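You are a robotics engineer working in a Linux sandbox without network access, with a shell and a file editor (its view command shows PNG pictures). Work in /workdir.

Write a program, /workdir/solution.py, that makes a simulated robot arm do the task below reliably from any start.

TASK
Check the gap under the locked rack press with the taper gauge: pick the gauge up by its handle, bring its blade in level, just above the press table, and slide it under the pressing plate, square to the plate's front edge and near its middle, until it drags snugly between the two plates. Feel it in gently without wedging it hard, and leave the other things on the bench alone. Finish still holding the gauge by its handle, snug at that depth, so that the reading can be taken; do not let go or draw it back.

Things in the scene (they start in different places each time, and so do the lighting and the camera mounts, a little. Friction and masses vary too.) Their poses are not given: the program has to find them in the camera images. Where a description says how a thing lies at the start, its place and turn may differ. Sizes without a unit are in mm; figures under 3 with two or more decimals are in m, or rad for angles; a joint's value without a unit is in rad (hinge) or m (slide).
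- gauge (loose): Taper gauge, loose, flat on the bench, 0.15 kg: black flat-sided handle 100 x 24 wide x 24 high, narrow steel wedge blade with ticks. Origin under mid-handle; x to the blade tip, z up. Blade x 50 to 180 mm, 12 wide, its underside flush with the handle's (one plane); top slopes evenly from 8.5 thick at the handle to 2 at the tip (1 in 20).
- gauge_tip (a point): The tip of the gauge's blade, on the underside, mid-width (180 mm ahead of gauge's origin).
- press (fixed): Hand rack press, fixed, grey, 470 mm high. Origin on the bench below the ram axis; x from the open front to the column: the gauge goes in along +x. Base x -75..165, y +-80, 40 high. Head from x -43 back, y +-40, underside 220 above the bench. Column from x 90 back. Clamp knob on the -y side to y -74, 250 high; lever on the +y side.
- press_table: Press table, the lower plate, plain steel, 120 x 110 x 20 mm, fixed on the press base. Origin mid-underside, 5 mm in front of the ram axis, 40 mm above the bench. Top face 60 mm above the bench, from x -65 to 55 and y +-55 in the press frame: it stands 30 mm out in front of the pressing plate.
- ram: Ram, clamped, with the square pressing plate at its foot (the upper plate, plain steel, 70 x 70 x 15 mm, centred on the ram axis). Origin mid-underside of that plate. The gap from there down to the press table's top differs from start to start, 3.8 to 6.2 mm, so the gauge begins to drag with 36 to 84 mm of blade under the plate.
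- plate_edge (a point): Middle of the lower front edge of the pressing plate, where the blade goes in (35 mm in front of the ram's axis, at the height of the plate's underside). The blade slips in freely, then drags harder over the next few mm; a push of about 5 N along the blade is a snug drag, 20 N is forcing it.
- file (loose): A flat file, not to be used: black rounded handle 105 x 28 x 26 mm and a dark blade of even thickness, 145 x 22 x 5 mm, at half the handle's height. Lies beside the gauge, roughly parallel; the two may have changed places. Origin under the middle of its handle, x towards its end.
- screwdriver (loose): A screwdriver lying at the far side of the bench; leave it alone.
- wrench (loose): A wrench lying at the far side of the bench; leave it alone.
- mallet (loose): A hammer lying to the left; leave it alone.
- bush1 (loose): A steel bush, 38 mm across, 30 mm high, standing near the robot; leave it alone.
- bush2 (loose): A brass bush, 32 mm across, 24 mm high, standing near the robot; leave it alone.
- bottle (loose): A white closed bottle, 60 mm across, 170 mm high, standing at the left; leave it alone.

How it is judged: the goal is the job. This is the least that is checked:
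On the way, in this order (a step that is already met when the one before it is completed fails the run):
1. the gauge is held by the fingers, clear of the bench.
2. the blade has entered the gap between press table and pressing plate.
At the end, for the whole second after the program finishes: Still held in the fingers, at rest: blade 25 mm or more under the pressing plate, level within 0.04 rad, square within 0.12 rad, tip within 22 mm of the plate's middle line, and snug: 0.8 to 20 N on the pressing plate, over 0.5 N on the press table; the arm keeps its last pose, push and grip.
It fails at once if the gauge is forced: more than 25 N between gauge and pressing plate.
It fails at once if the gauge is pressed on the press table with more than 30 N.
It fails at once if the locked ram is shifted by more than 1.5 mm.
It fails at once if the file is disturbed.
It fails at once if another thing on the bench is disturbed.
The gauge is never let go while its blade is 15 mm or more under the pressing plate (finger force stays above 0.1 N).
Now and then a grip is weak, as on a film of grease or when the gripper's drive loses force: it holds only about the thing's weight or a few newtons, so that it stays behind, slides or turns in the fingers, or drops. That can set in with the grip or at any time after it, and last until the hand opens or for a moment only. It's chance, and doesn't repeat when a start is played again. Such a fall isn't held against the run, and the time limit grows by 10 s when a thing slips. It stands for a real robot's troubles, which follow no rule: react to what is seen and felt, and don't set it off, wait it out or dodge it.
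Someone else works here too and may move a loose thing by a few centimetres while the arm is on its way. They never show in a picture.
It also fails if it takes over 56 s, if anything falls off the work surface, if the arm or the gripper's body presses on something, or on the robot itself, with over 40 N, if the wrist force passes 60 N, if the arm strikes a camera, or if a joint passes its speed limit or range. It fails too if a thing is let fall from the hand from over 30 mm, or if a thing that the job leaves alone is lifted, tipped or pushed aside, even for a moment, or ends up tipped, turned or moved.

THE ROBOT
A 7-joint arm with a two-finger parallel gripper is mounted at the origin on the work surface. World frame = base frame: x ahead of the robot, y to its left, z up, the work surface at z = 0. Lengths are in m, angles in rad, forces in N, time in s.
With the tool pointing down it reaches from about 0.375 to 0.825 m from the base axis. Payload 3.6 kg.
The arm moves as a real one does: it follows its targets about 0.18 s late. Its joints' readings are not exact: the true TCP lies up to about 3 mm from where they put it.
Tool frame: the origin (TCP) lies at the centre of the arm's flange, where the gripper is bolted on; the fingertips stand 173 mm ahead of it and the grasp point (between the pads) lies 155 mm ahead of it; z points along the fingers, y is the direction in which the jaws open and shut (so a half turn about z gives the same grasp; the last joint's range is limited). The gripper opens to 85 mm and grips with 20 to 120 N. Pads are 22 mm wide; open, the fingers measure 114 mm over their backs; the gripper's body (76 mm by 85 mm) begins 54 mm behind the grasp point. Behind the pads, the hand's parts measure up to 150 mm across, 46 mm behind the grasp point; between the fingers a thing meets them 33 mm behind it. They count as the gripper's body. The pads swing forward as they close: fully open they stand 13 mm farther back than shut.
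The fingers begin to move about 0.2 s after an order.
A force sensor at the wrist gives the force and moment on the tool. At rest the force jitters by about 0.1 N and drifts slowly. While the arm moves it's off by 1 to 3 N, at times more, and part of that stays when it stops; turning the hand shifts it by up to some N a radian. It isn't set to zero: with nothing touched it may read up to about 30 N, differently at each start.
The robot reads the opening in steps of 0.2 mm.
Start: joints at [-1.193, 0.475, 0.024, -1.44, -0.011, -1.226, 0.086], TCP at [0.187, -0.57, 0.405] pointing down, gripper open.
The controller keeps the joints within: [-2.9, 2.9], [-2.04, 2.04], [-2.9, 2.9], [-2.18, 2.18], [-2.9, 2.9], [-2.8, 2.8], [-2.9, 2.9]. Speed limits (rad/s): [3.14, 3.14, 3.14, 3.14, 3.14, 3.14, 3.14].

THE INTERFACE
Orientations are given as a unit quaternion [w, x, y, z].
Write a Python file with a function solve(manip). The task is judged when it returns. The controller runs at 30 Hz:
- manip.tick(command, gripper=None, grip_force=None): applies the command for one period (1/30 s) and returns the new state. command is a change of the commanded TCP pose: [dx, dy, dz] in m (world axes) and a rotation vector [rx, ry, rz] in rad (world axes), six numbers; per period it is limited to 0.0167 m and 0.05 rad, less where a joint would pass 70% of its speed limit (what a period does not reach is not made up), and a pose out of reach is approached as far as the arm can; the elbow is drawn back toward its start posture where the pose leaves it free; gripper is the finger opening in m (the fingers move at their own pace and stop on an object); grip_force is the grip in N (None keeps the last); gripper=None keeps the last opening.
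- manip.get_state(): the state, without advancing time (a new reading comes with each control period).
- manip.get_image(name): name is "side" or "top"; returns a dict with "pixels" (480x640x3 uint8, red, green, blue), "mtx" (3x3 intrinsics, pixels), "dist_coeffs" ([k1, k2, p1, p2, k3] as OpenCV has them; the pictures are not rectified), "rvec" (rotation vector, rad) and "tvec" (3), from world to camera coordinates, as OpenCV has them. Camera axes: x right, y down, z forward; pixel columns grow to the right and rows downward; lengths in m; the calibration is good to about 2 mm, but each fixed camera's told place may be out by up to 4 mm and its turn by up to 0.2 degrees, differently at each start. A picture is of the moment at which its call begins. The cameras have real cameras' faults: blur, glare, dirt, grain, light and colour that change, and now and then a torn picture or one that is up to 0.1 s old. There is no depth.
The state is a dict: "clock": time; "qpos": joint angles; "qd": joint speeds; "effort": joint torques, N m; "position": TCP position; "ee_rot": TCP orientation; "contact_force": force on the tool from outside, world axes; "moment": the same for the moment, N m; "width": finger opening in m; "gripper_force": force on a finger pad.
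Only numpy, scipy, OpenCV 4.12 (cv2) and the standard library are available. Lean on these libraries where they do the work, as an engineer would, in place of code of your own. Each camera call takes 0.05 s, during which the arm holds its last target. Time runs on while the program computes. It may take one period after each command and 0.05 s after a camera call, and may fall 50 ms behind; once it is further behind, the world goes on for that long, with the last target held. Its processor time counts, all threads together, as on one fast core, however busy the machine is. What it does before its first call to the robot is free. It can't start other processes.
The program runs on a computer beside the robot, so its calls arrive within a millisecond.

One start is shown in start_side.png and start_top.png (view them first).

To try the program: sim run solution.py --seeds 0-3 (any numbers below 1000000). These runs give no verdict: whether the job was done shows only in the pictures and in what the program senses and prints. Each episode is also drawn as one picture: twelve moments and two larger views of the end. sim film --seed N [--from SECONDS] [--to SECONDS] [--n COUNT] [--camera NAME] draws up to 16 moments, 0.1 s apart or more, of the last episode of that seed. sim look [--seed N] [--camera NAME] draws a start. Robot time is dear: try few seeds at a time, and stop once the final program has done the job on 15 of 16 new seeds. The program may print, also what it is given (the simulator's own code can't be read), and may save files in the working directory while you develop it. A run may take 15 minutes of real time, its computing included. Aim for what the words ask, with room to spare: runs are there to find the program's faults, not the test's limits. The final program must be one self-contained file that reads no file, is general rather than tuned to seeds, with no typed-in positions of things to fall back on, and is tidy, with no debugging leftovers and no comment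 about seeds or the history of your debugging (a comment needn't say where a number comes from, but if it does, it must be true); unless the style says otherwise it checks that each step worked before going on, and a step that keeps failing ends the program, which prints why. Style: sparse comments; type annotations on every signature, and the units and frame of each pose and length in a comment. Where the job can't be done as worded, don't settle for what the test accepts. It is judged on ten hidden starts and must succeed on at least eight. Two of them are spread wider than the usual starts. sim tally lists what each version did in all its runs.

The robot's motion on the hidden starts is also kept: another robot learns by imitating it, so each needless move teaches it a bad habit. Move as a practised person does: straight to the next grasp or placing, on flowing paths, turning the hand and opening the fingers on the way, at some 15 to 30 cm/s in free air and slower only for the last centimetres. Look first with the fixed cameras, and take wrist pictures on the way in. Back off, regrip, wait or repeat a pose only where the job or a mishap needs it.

View /workdir/start_side.png

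View /workdir/start_top.png

```bash
cd /workdir; ls -la; sim --help; sim run --help; sim look --help; sim film --help; nproc; python3 -V
```

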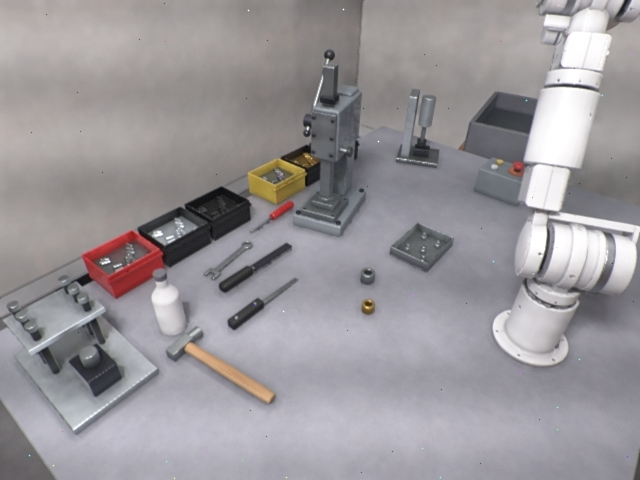

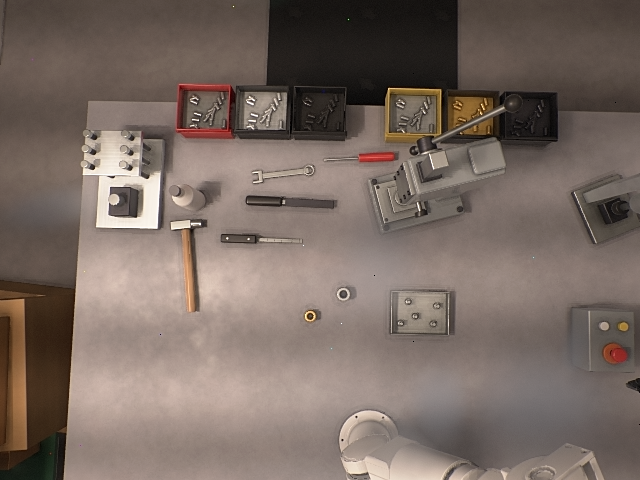

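```text
total 752
drwxr-xr-x  3 agent agent   4096 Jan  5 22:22 .
drwxr-xr-x 23 root  root    4096 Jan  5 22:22 ..
drwxr-xr-x  2 agent agent   4096 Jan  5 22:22 pics
-rw-r--r--  1 agent agent 369404 Jan  1  1970 start_side.png
-rw-r--r--  1 agent agent 382381 Jan  1  1970 start_top.png
usage: sim [-h] {run,look,film,tally} ...

positional arguments:
  {run,look,film,tally}

options:
  -h, --help            show this help message and exit
usage: sim run [-h] [--seeds SEEDS] [--film] program

positional arguments:
  program

options:
  -h, --help     show this help message and exit
  --seeds SEEDS
  --film
usage: sim look [-h] [--seed SEED] [--camera CAMERA]

options:
  -h, --help       show this help message and exit
  --seed SEED
  --camera CAMERA
usage: sim film [-h] [--seed SEED] [--from START] [--to STOP] [--n N]
                [--camera CAMERA]

options:
  -h, --help       show this help message and exit
  --seed SEED
  --from START
  --to STOP
  --n N
  --camera CAMERA
4
Python 3.13.15
```

```bash
cd /workdir; mkdir -p data; cat > grab.py <<'E'
import numpy as np, pickle, time, os
def solve(manip):
    s=manip.get_state()
    ims={n:[] for n in("top","side")}
    for i in range(5):
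        for n in ims: ims[n].append(manip.get_image(n))
    k=int(abs(ims['top'][0]['tvec'][0])*1e9)%100000
    fn=f"data/g_{time.time():.2f}_{k}.pkl"
    pickle.dump((s,ims),open(fn,"wb"))
    print(fn); print(s)
    for n in ims: print(n,{k:np.round(v,4).tolist() for k,v in ims[n][0].items() if k!='pixels'})
E
sim run grab.py --seeds 0-1; ls data pics; python3 -c "import cv2,scipy,numpy;print(cv2.__version__,scipy.__version__,numpy.__version__)"; pip list 2>/dev/null
```

```text
seed 0: ran (1.8 s)
  peaks (forces smoothed over 0.04 s; joint_speed as a share of its limit): {'wrist_N': 0.01, 'joint_speed': 0.0}
  printed:
    data/g_1799187852.71_63952.pkl
    {'clock': 0.0, 'qpos': array([-1.19478679,  0.47554966,  0.02643948, -1.44041804, -0.00813915,
           -1.2242352 ,  0.08425418]), 'qd': array([-0.00131381, -0.00113328, -0.00095207,  0.00063401,  0.00083468,
            0.00161119,  0.00014317]), 'effort': array([-1.99971436e-01, -4.84907930e+01, -2.44552145e+00,  1.89703422e+01,
           -1.24835007e+00,  1.15495761e-01,  8.58164727e-03]), 'position': array([ 0.18785793, -0.57016782,  0.40428055]), 'ee_rot': array([-0.00150194,  0.81026519, -0.58605868,  0.00181273]), 'contact_force': array([ 2.81968917,  5.13647216, -8.58553968]), 'moment': array([ 0.17074666, -0.01532475,  0.04507281]), 'gripper_force': 0.0, 'width': 0.08543999999999999}
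    top {'mtx': [[431.4, 0.0, 329.1467], [0.0, 430.9333, 240.1], [0.0, 0.0, 1.0]], 'dist_coeffs': [-0.0546, 0.0642, 0.0003, -0.0, -0.0207], 'rvec': [2.168, -2.1806, 0.1052], 'tvec': [0.0973, 0.5641, 1.1562]}
    side {'mtx': [[434.21, 0.0, 319.42], [0.0, 433.64, 237.98], [0.0, 0.0, 1.0]], 'dist_coeffs': [-0.0513, 0.063, -0.0003, 0.0013, -0.0217], 'rvec': [0.881, -2.4371, 1.1999], 'tvec': [0.4939, 0.2317, 0.9822]}
seed 1: ran (1.8 s)
  peaks (forces smoothed over 0.04 s; joint_speed as a share of its limit): {'wrist_N': 0.01, 'joint_speed': 0.0}
  printed:
    data/g_1799187852.28_11315.pkl
    {'clock': 0.0, 'qpos': array([-1.19478411,  0.47555212,  0.02643574, -1.44042071, -0.00813839,
           -1.22422811,  0.08424888]), 'qd': array([-0.00111358, -0.00062476,  0.00166033,  0.00181856,  0.00100656,
            0.00057184,  0.00053546]), 'effort': array([-1.98723223e-01, -4.84815051e+01, -2.44105643e+00,  1.89813984e+01,
           -1.24007653e+00,  1.19062963e-01,  8.43622382e-03]), 'position': array([ 0.18785808, -0.57016817,  0.40427822]), 'ee_rot': array([-0.00150104,  0.81026648, -0.5860569 ,  0.00181332]), 'contact_force': array([ 0.68672811, -5.09850285, -2.21934104]), 'moment': array([ 0.01449841, -0.01061944,  0.01199175]), 'gripper_force': 0.0, 'width': 0.08543999999999999}
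    top {'mtx': [[431.4, 0.0, 329.1467], [0.0, 430.9333, 240.1], [0.0, 0.0, 1.0]], 'dist_coeffs': [-0.0546, 0.0642, 0.0003, -0.0, -0.0207], 'rvec': [2.1459, -2.1898, 0.1119], 'tvec': [0.1177, 0.5606, 1.1747]}
    side {'mtx': [[434.21, 0.0, 319.42], [0.0, 433.64, 237.98], [0.0, 0.0, 1.0]], 'dist_coeffs': [-0.0513, 0.063, -0.0003, 0.0013, -0.0217], 'rvec': [0.827, -2.4525, 1.1768], 'tvec': [0.5093, 0.2054, 1.0034]}
2 run
data:
g_1799187852.28_11315.pkl
g_1799187852.71_63952.pkl

pics:
4.12.0 1.16.1 2.3.5
```

```bash
cd /workdir; mv data/*63952.pkl data/s0.pkl; mv data/*11315.pkl data/s1.pkl; sed -i '/print(fn); print(s)/s/; print(s)//; $d' grab.py; sim run grab.py --seeds 2-13 > log; cat log | awk '/^seed/{s=$2; sub(":","",s)} /data\/g_/{print "mv "$1" data/s"s".pkl"}' | sh; ls data pics; sim look --seed 3; sim tally
cat > mont.py <<'E'
import pickle,cv2,numpy as np
for n in("top","side"):
    L=[pickle.load(open(f"data/s{i}.pkl","rb"))[1][n][0]['pixels'][...,::-1] for i in range(12)]
    cv2.imwrite(f"m_{n}.png",np.vstack([np.hstack(L[i:i+3]) for i in range(0,12,3)]))
E
python3 mont.py
```

View /workdir/m_top.png

View /workdir/m_side.png

```text
data:
s0.pkl
s1.pkl
s10.pkl
s11.pkl
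s12.pkl
s13.pkl
s2.pkl
s3.pkl
s4.pkl
s5.pkl
s6.pkl
s7.pkl
s8.pkl
s9.pkl

pics:
picture: /workdir/pics/look_1.png
version 1, grab.py: 2 runs, on seeds 0-1; peak wrist force 0 N, highest fall 0 mm, largest shift of a thing to be left alone 0 mm
version 2, grab.py: 12 runs, on seeds 2-13; peak wrist force 0 N, highest fall 0 mm, largest shift of a thing to be left alone 0 mm
The program as it stands hasn't run.
```

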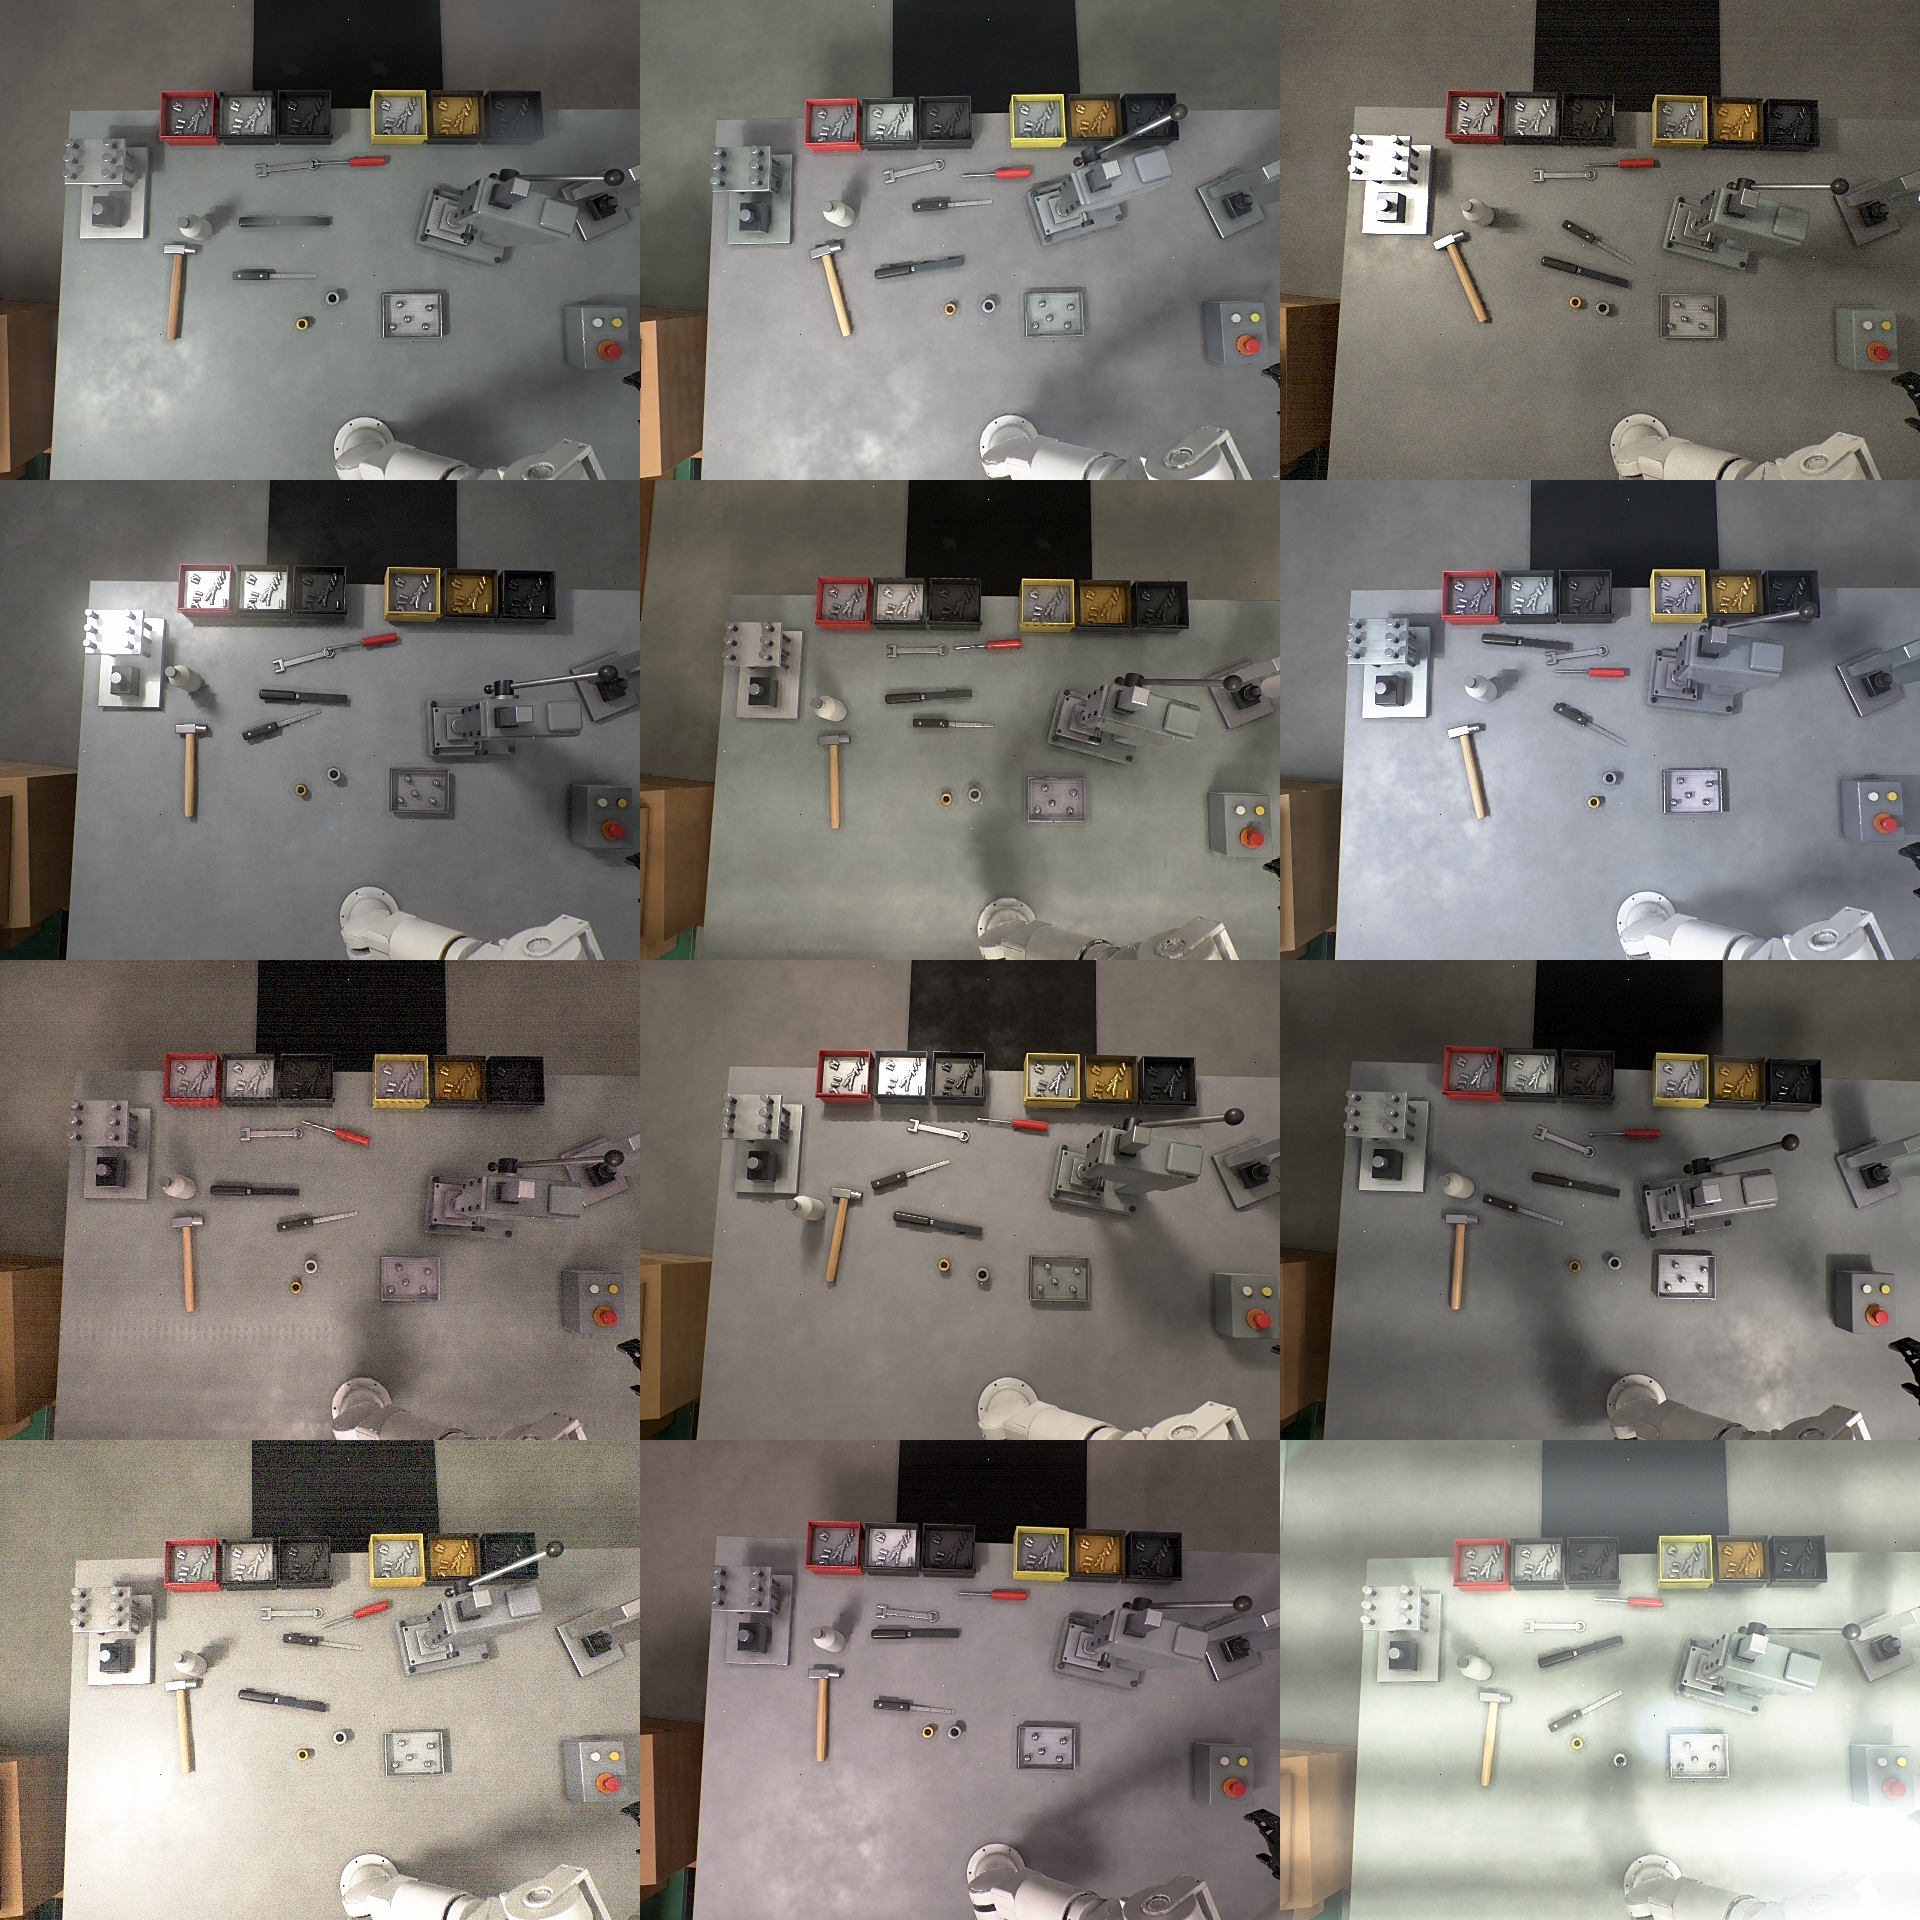

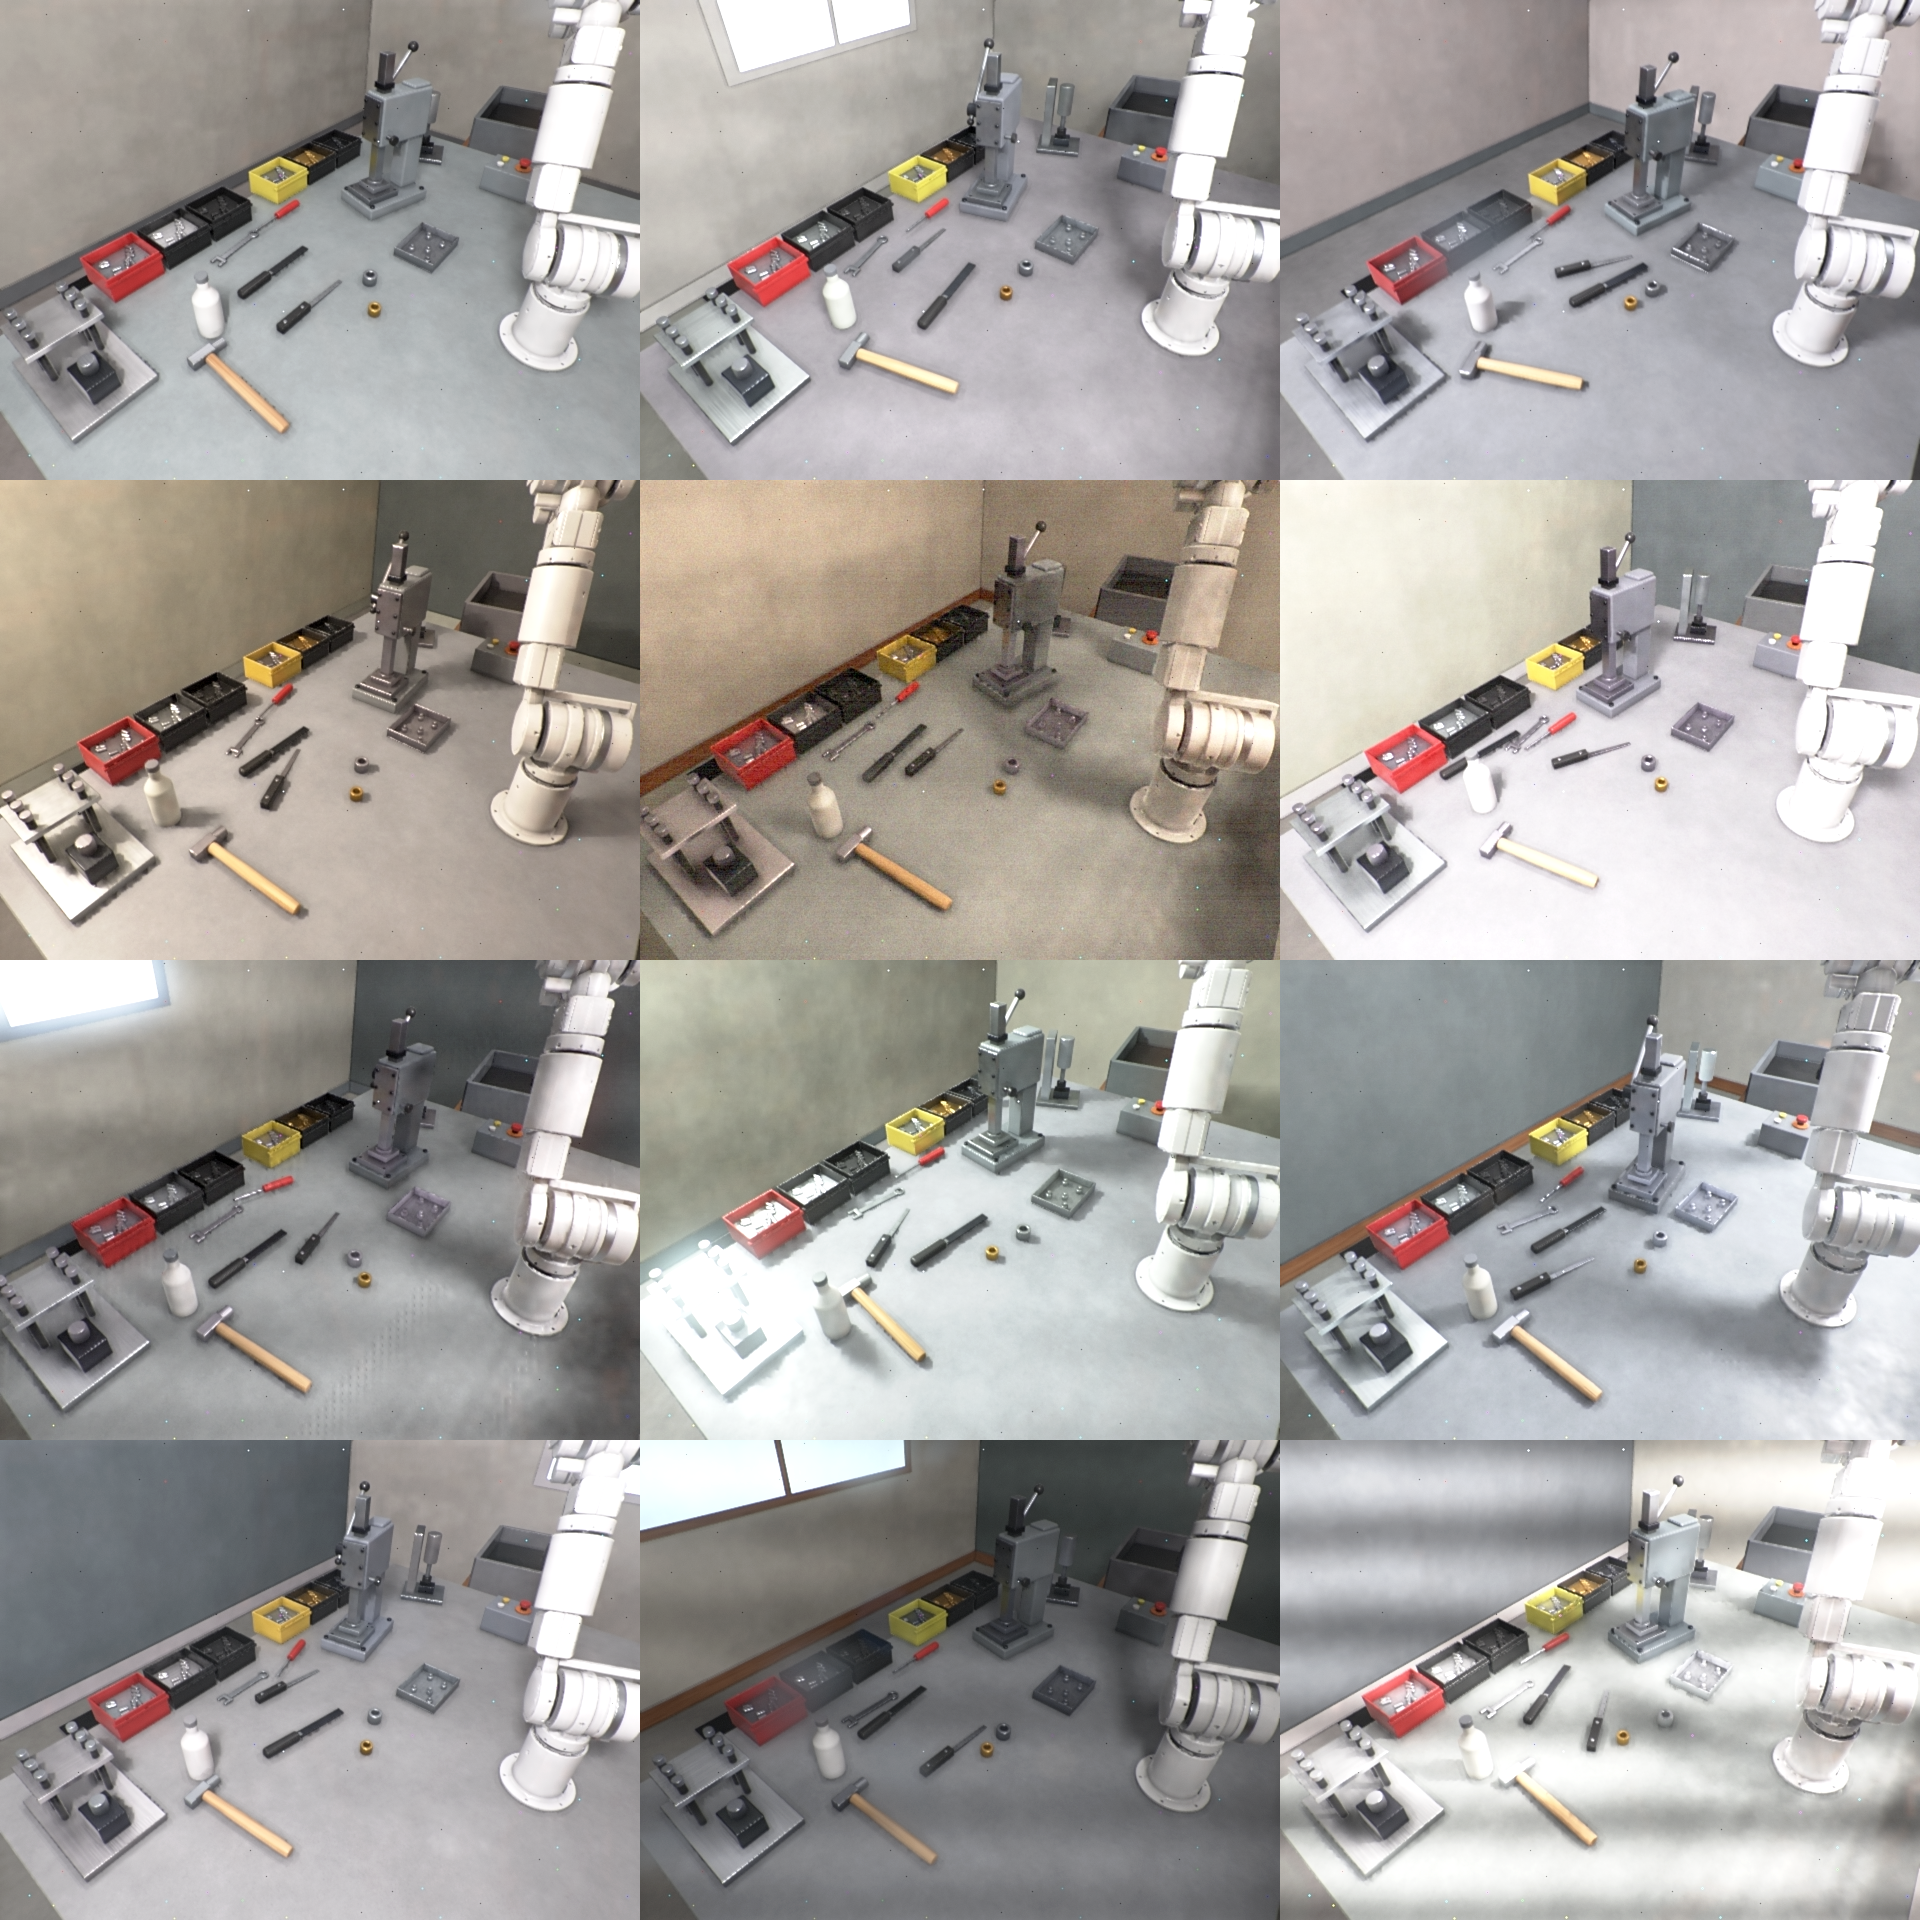

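```bash
cd /workdir; cat > z.py <<'E'
import pickle,cv2,numpy as np
def load(i,n):
    L=pickle.load(open(f"data/s{i}.pkl","rb"))[1][n]
    d=dict(L[0]); d['pixels']=np.median([l['pixels'] for l in L[:3]],0).astype(np.uint8); return d
def proj(d,P): return cv2.projectPoints(np.asarray(P,float).reshape(-1,3),np.array(d['rvec']),np.array(d['tvec']),np.array(d['mtx']),np.array(d['dist_coeffs']))[0].reshape(-1,2)
def rect(d,z,x0,x1,y0,y1,r):
    X,Y=np.meshgrid(np.arange(x1,x0,-r),np.arange(y1,y0,-r),indexing='ij')
    uv=proj(d,np.stack([X,Y,X*0+z],-1)).reshape(*X.shape,2).astype(np.float32)
    return cv2.remap(d['pixels'],uv,None,cv2.INTER_CUBIC)
if __name__=="__main__":
    rows=[]
    for i in (0,1,7):
        t=load(i,'top')['pixels'][90:290,370:640]; s=load(i,'side')['pixels'][25:225,290:450]
        rows.append(cv2.resize(np.hstack([t,s]),None,fx=4,fy=4,interpolation=cv2.INTER_CUBIC))
    cv2.imwrite('a.png',np.vstack(rows)[...,::-1])
    rows=[]
    for i in (0,1,6):
        rows.append(np.hstack([rect(load(i,n),.012,.25,.8,-.1,.55,.0008) for n in('top','side')]))
    cv2.imwrite('b.png',np.vstack(rows)[...,::-1])
    for n in('top','side'):
        d=load(0,n);R=cv2.Rodrigues(np.array(d['rvec']))[0];print(-R.T@d['tvec'])
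E
python3 z.py
```

View /workdir/a.png

View /workdir/b.png

```text
[0.45339213 0.09722477 1.20391334]
[-0.01192932  0.80960633  0.7789306 ]
```

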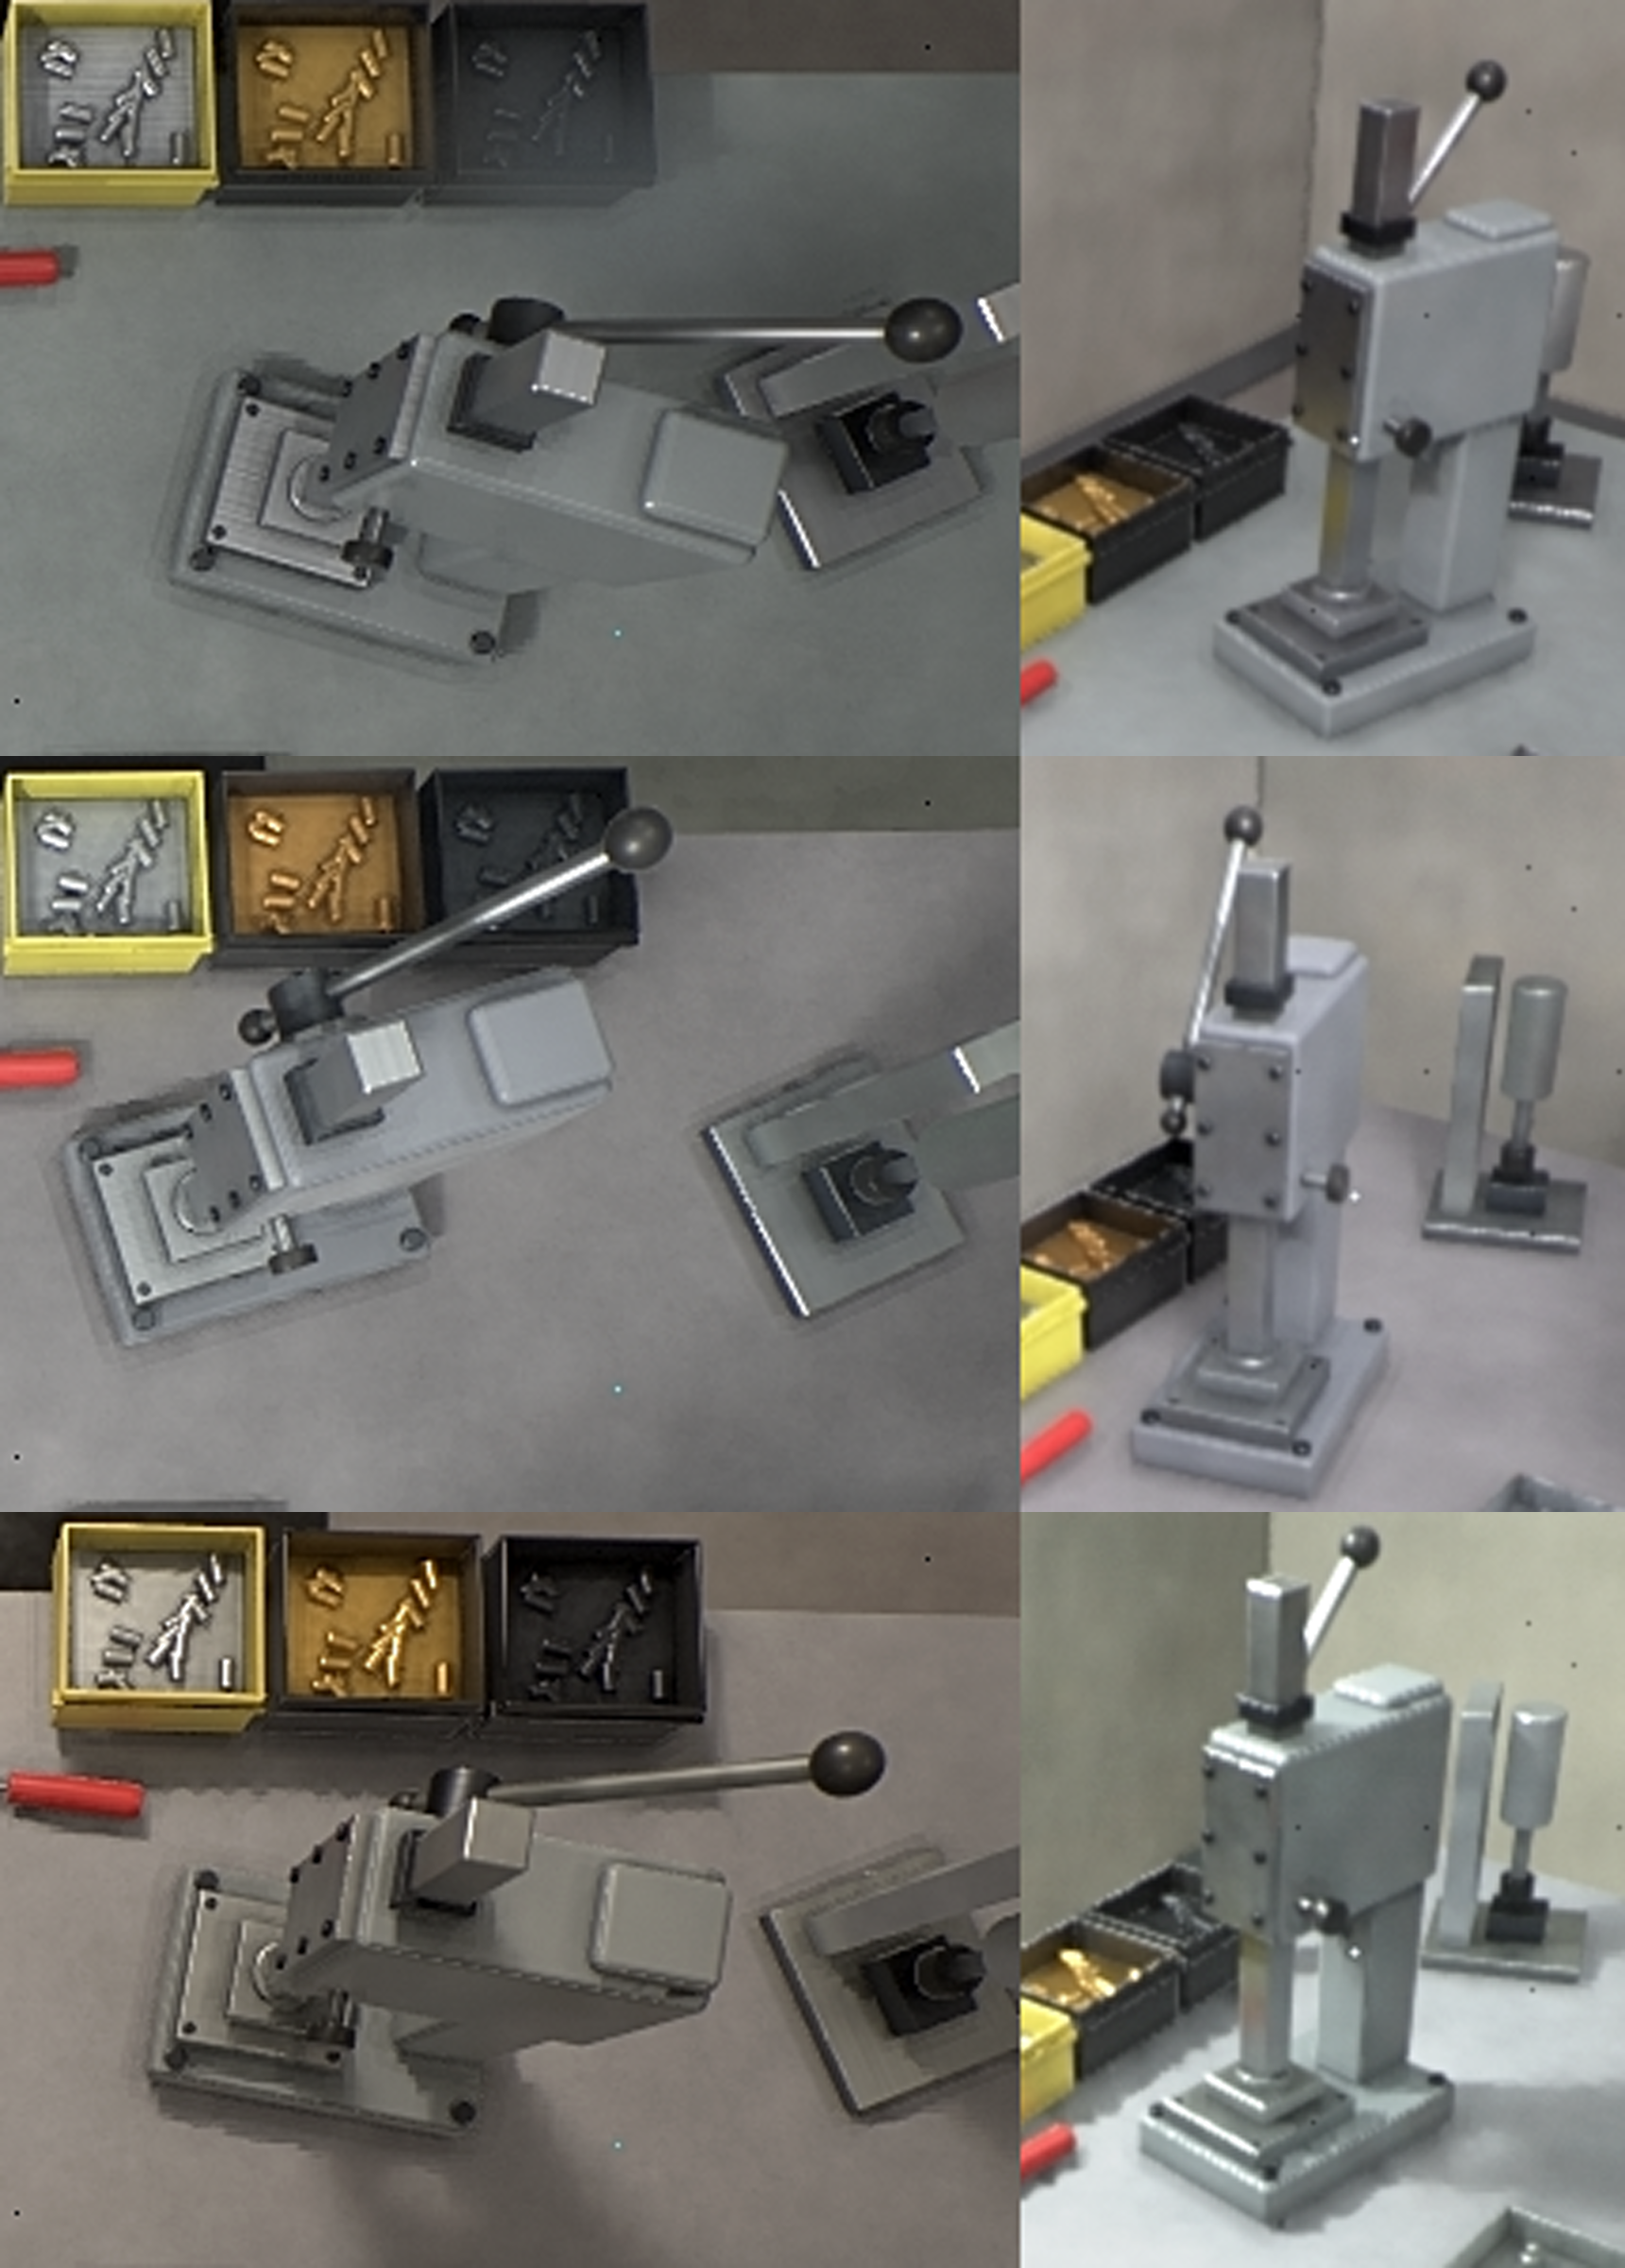

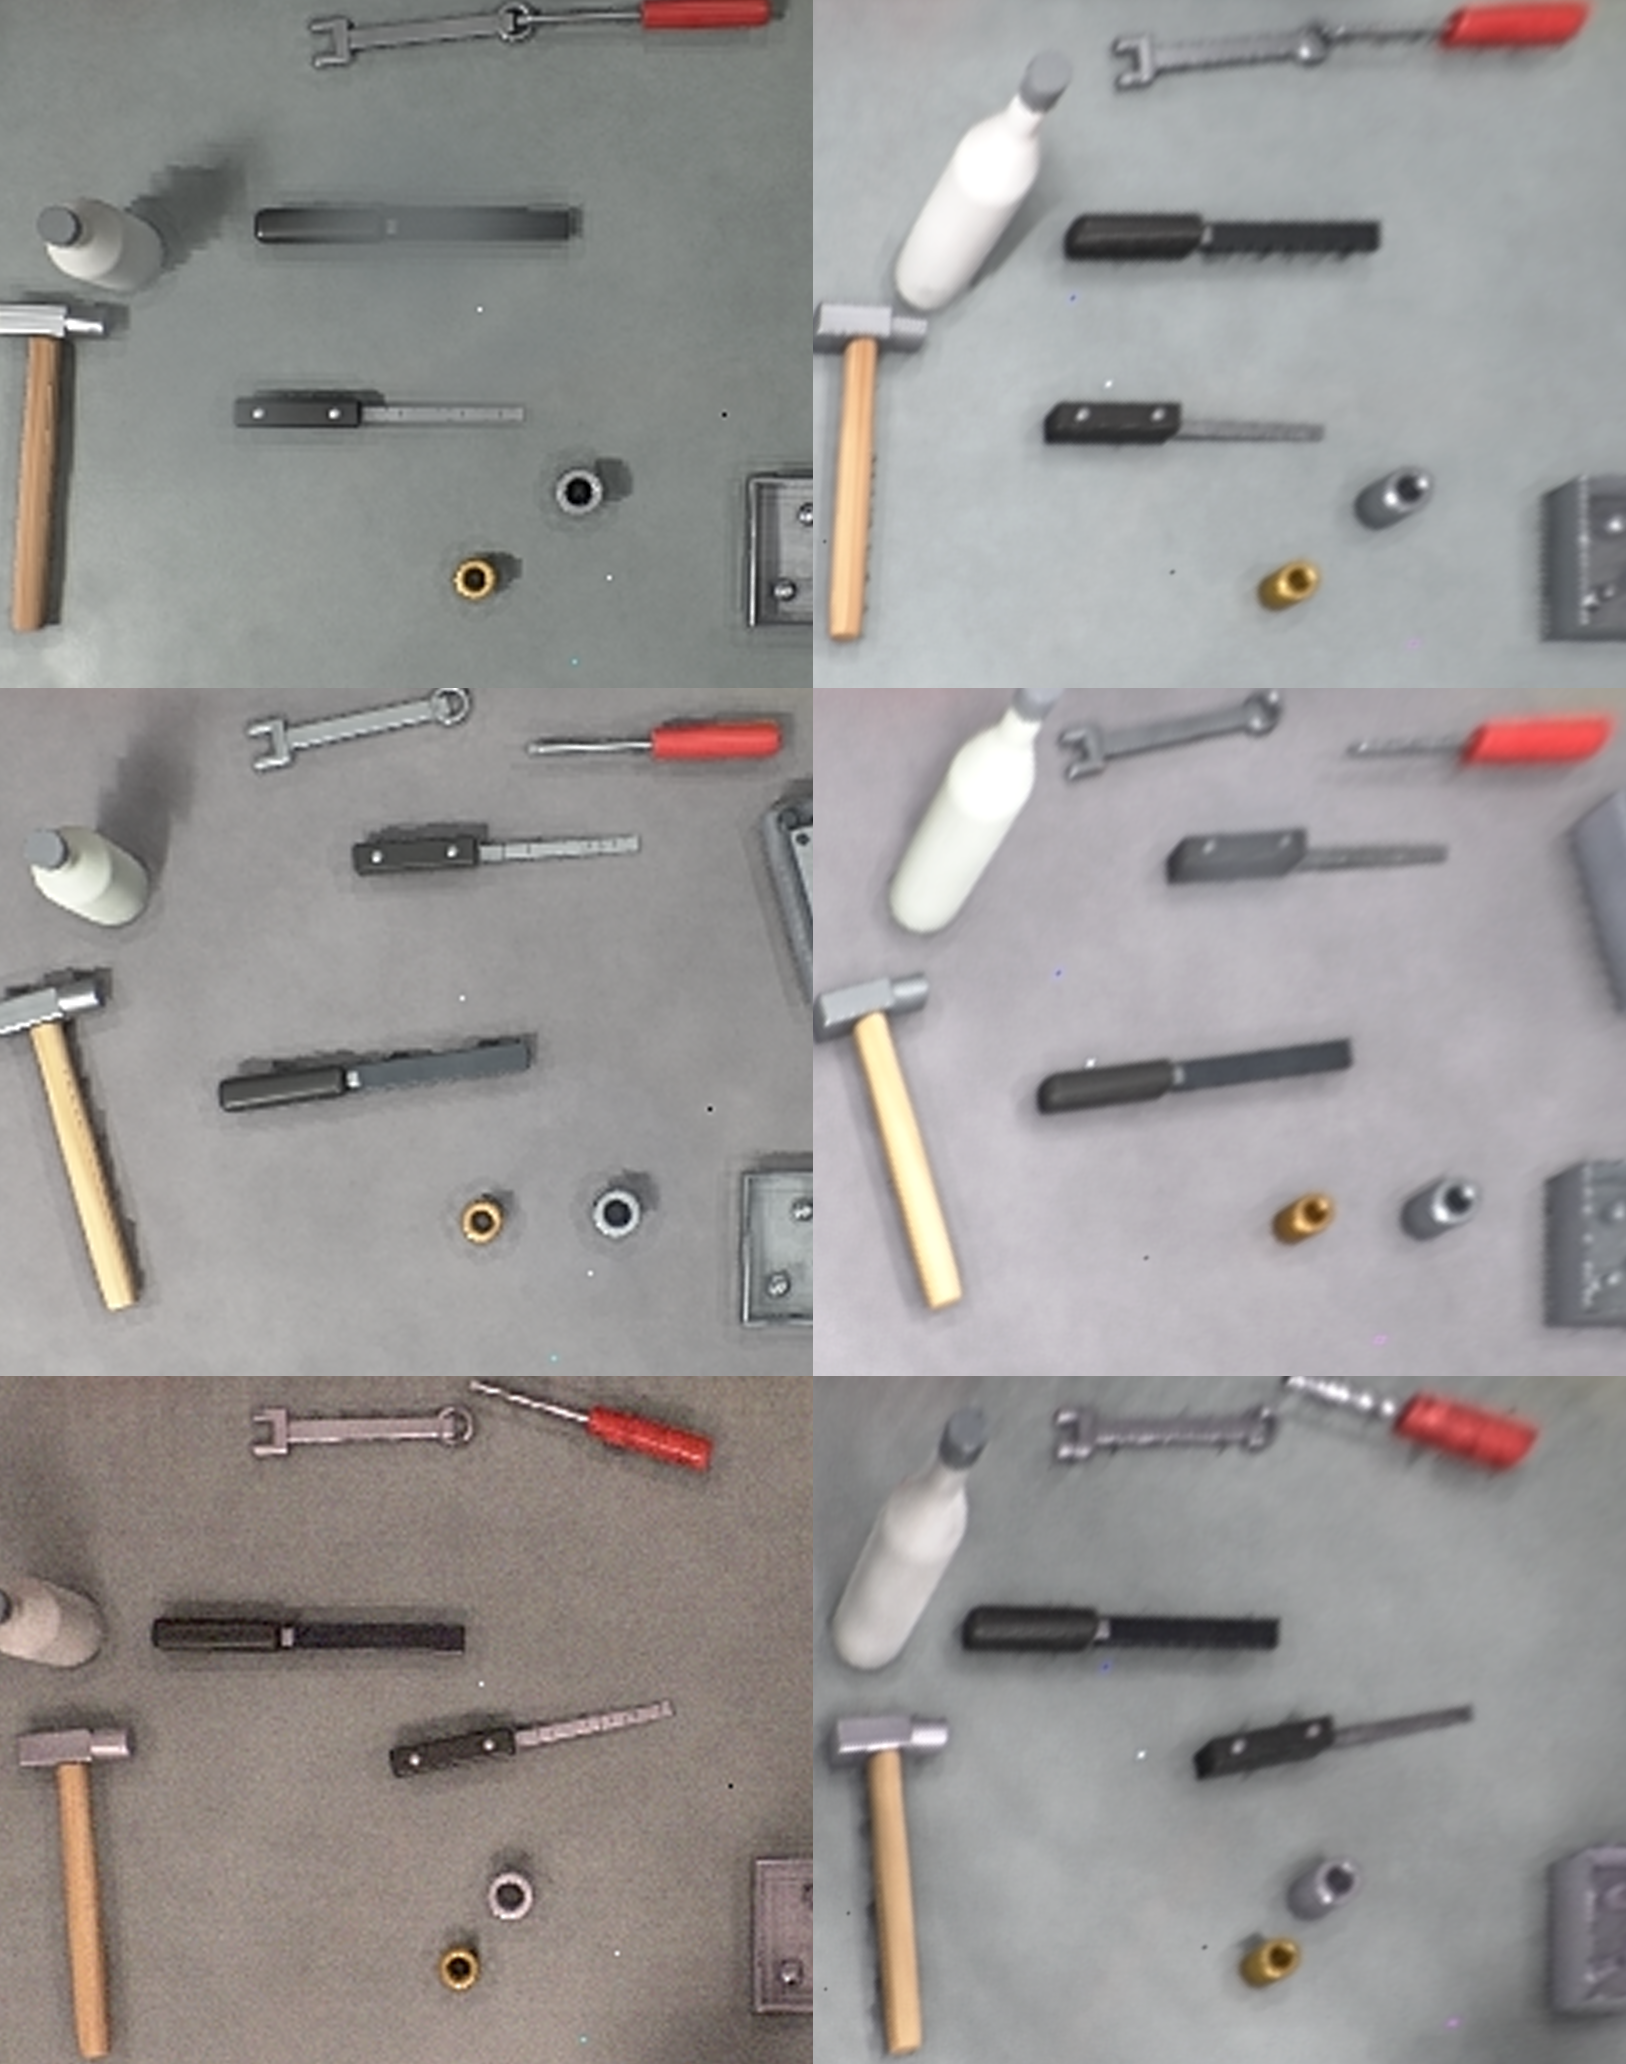

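```bash
cd /workdir; cat > ba.py <<'E'
from z import *
from scipy.optimize import least_squares
O={(0,'top'):dict(bp=(248,384),bm=(202,558),br=(483,642),tp=(252,409),tm=(218,532),tr=(360,573),p2=(403,353),p1=(374,371),p0=(347,387),m2=(379,447),m1=(350,461),m0=(324,473),ball=(922,329),knob=(365,553),ram=(568,368)),
(0,'side'):dict(bp=(1233,617),bm=(1331,687),br=(1517,616),p2=(1308,286),p1=(1303,350),p0=(1298,410),m2=(1353,309),m1=(1347,373),m0=(1341,438),ball=(1486,80),knob=(1413,438),ram=(1390,103)),
(1,'top'):dict(bp=(89,1148),bm=(145,1319),br=(411,1241),tp=(105,1169),tm=(144,1289),p2=(226,1096),p1=(205,1112),m2=(256,1183),m1=(234,1198),m0=(215,1213),ball=(638,838),knob=(293,1260),ram=(383,1055)),
(1,'side'):dict(bp=(1150,1416),bm=(1301,1447),br=(1373,1325),p2=(1204,1064),p1=(1203,1129),p0=(1202,1190),m2=(1276,1072),m1=(1273,1138),m0=(1269,1201),ball=(1243,825),knob=(1336,1183),ram=(1262,863)),
(7,'top'):dict(bp=(204,1880),bm=(176,2058),br=(462,2111),tp=(212,1903),tm=(189,2027),tr=(333,2057),p2=(343,1832),p1=(318,1857),p0=(296,1878),m2=(328,1926),m1=(303,1946),m0=(281,1962),ball=(848,1763),ram=(500,1836)),
(7,'side'):dict(bp=(1157,2111),bm=(1271,2173),br=(1436,2080),p2=(1210,1773),p1=(1208,1838),p0=(1207,1896),m2=(1263,1793),m1=(1260,1858),m0=(1257,1921),ball=(1359,1545),knob=(1330,1915),ram=(1279,1579))}
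S=[0,1,7];D={k:load(*k) for k in O}
def px(k,p):
    x,y=np.array(p)*1720/1625/4; y-=200*S.index(k[0])
    return (np.array([x+370,y+90]) if k[1]=='top' else np.array([x-270+290,y+25]))-.5
def lm(q):
    return dict(bp=(q[0],q[1],q[2]),bm=(q[0],-q[1],q[2]),br=(q[3],-q[1],q[2]),tp=(q[4],q[5],.06),tm=(q[4],-q[5],.06),tr=(-.01-q[4],-q[5],.06),
     **{f"{s}{i}":(q[6],g*q[7],q[8+i]) for s,g in(('p',1),('m',-1)) for i in range(3)},ball=q[11:14],knob=q[14:17],ram=(0,0,q[17]))
def res(v):
    L=lm(v);r=[]
    for j,(k,o) in enumerate(O.items()):
        x,y,a=v[18+3*S.index(k[0]):][:3];R=cv2.Rodrigues(np.array([0,0,a]))[0]
        for n,p in o.items(): r+=list(proj(D[k],R@np.array(L[n])+[x,y,0]+v[27+3*j:][:3])[0]-px(k,p))
    return np.r_[r,v[27:]/.003*.3]
v=np.r_[-.06,.065,.04,.15,-.055,.045,-.043,.028,.24,.28,.32,.1,.06,.45,0,-.07,.25,.47,[.55,-.2,-1.57]*3,np.zeros(18)]
r=least_squares(res,v);print(np.std(r.fun));[print(k,np.round(np.array(p)*1e3,1)) for k,p in lm(r.x).items()];print(r.x[18:27].reshape(3,3),r.x[27:].reshape(-1,3)*1e3)
E
python3 ba.py
```

```text
0.2635488805748436
bp [-60.3  66.4  41.5]
bm [-60.3 -66.4  41.5]
br [149.3 -66.4  41.5]
tp [-57.2  46.3  60. ]
tm [-57.2 -46.3  60. ]
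tr [ 47.2 -46.3  60. ]
p0 [-39.6  26.8 242.2]
p1 [-39.6  26.8 292. ]
p2 [-39.6  26.8 341.8]
m0 [-39.6 -26.8 242.2]
m1 [-39.6 -26.8 292. ]
m2 [-39.6 -26.8 341.8]
ball [166.5  72.8 453.2]
knob [ -5.  -67.7 248.4]
ram [  0.    0.  473.4]
[[ 0.61152894 -0.23621367 -1.86148863]
 [ 0.64176641 -0.15372692 -1.30293102]
 [ 0.63817703 -0.18438534 -1.73157959]] [[ 3.06056165 -0.93382376 -0.18242237]
 [-3.06056123  0.93382333 -2.06509755]
 [-0.3730974   1.95965033 -2.31403957]
 [ 0.3730972  -1.95965061  0.80515632]
 [-0.81169557 -3.71559487 -1.4311869 ]
 [ 0.81169517  3.7155948   3.79957589]]
```

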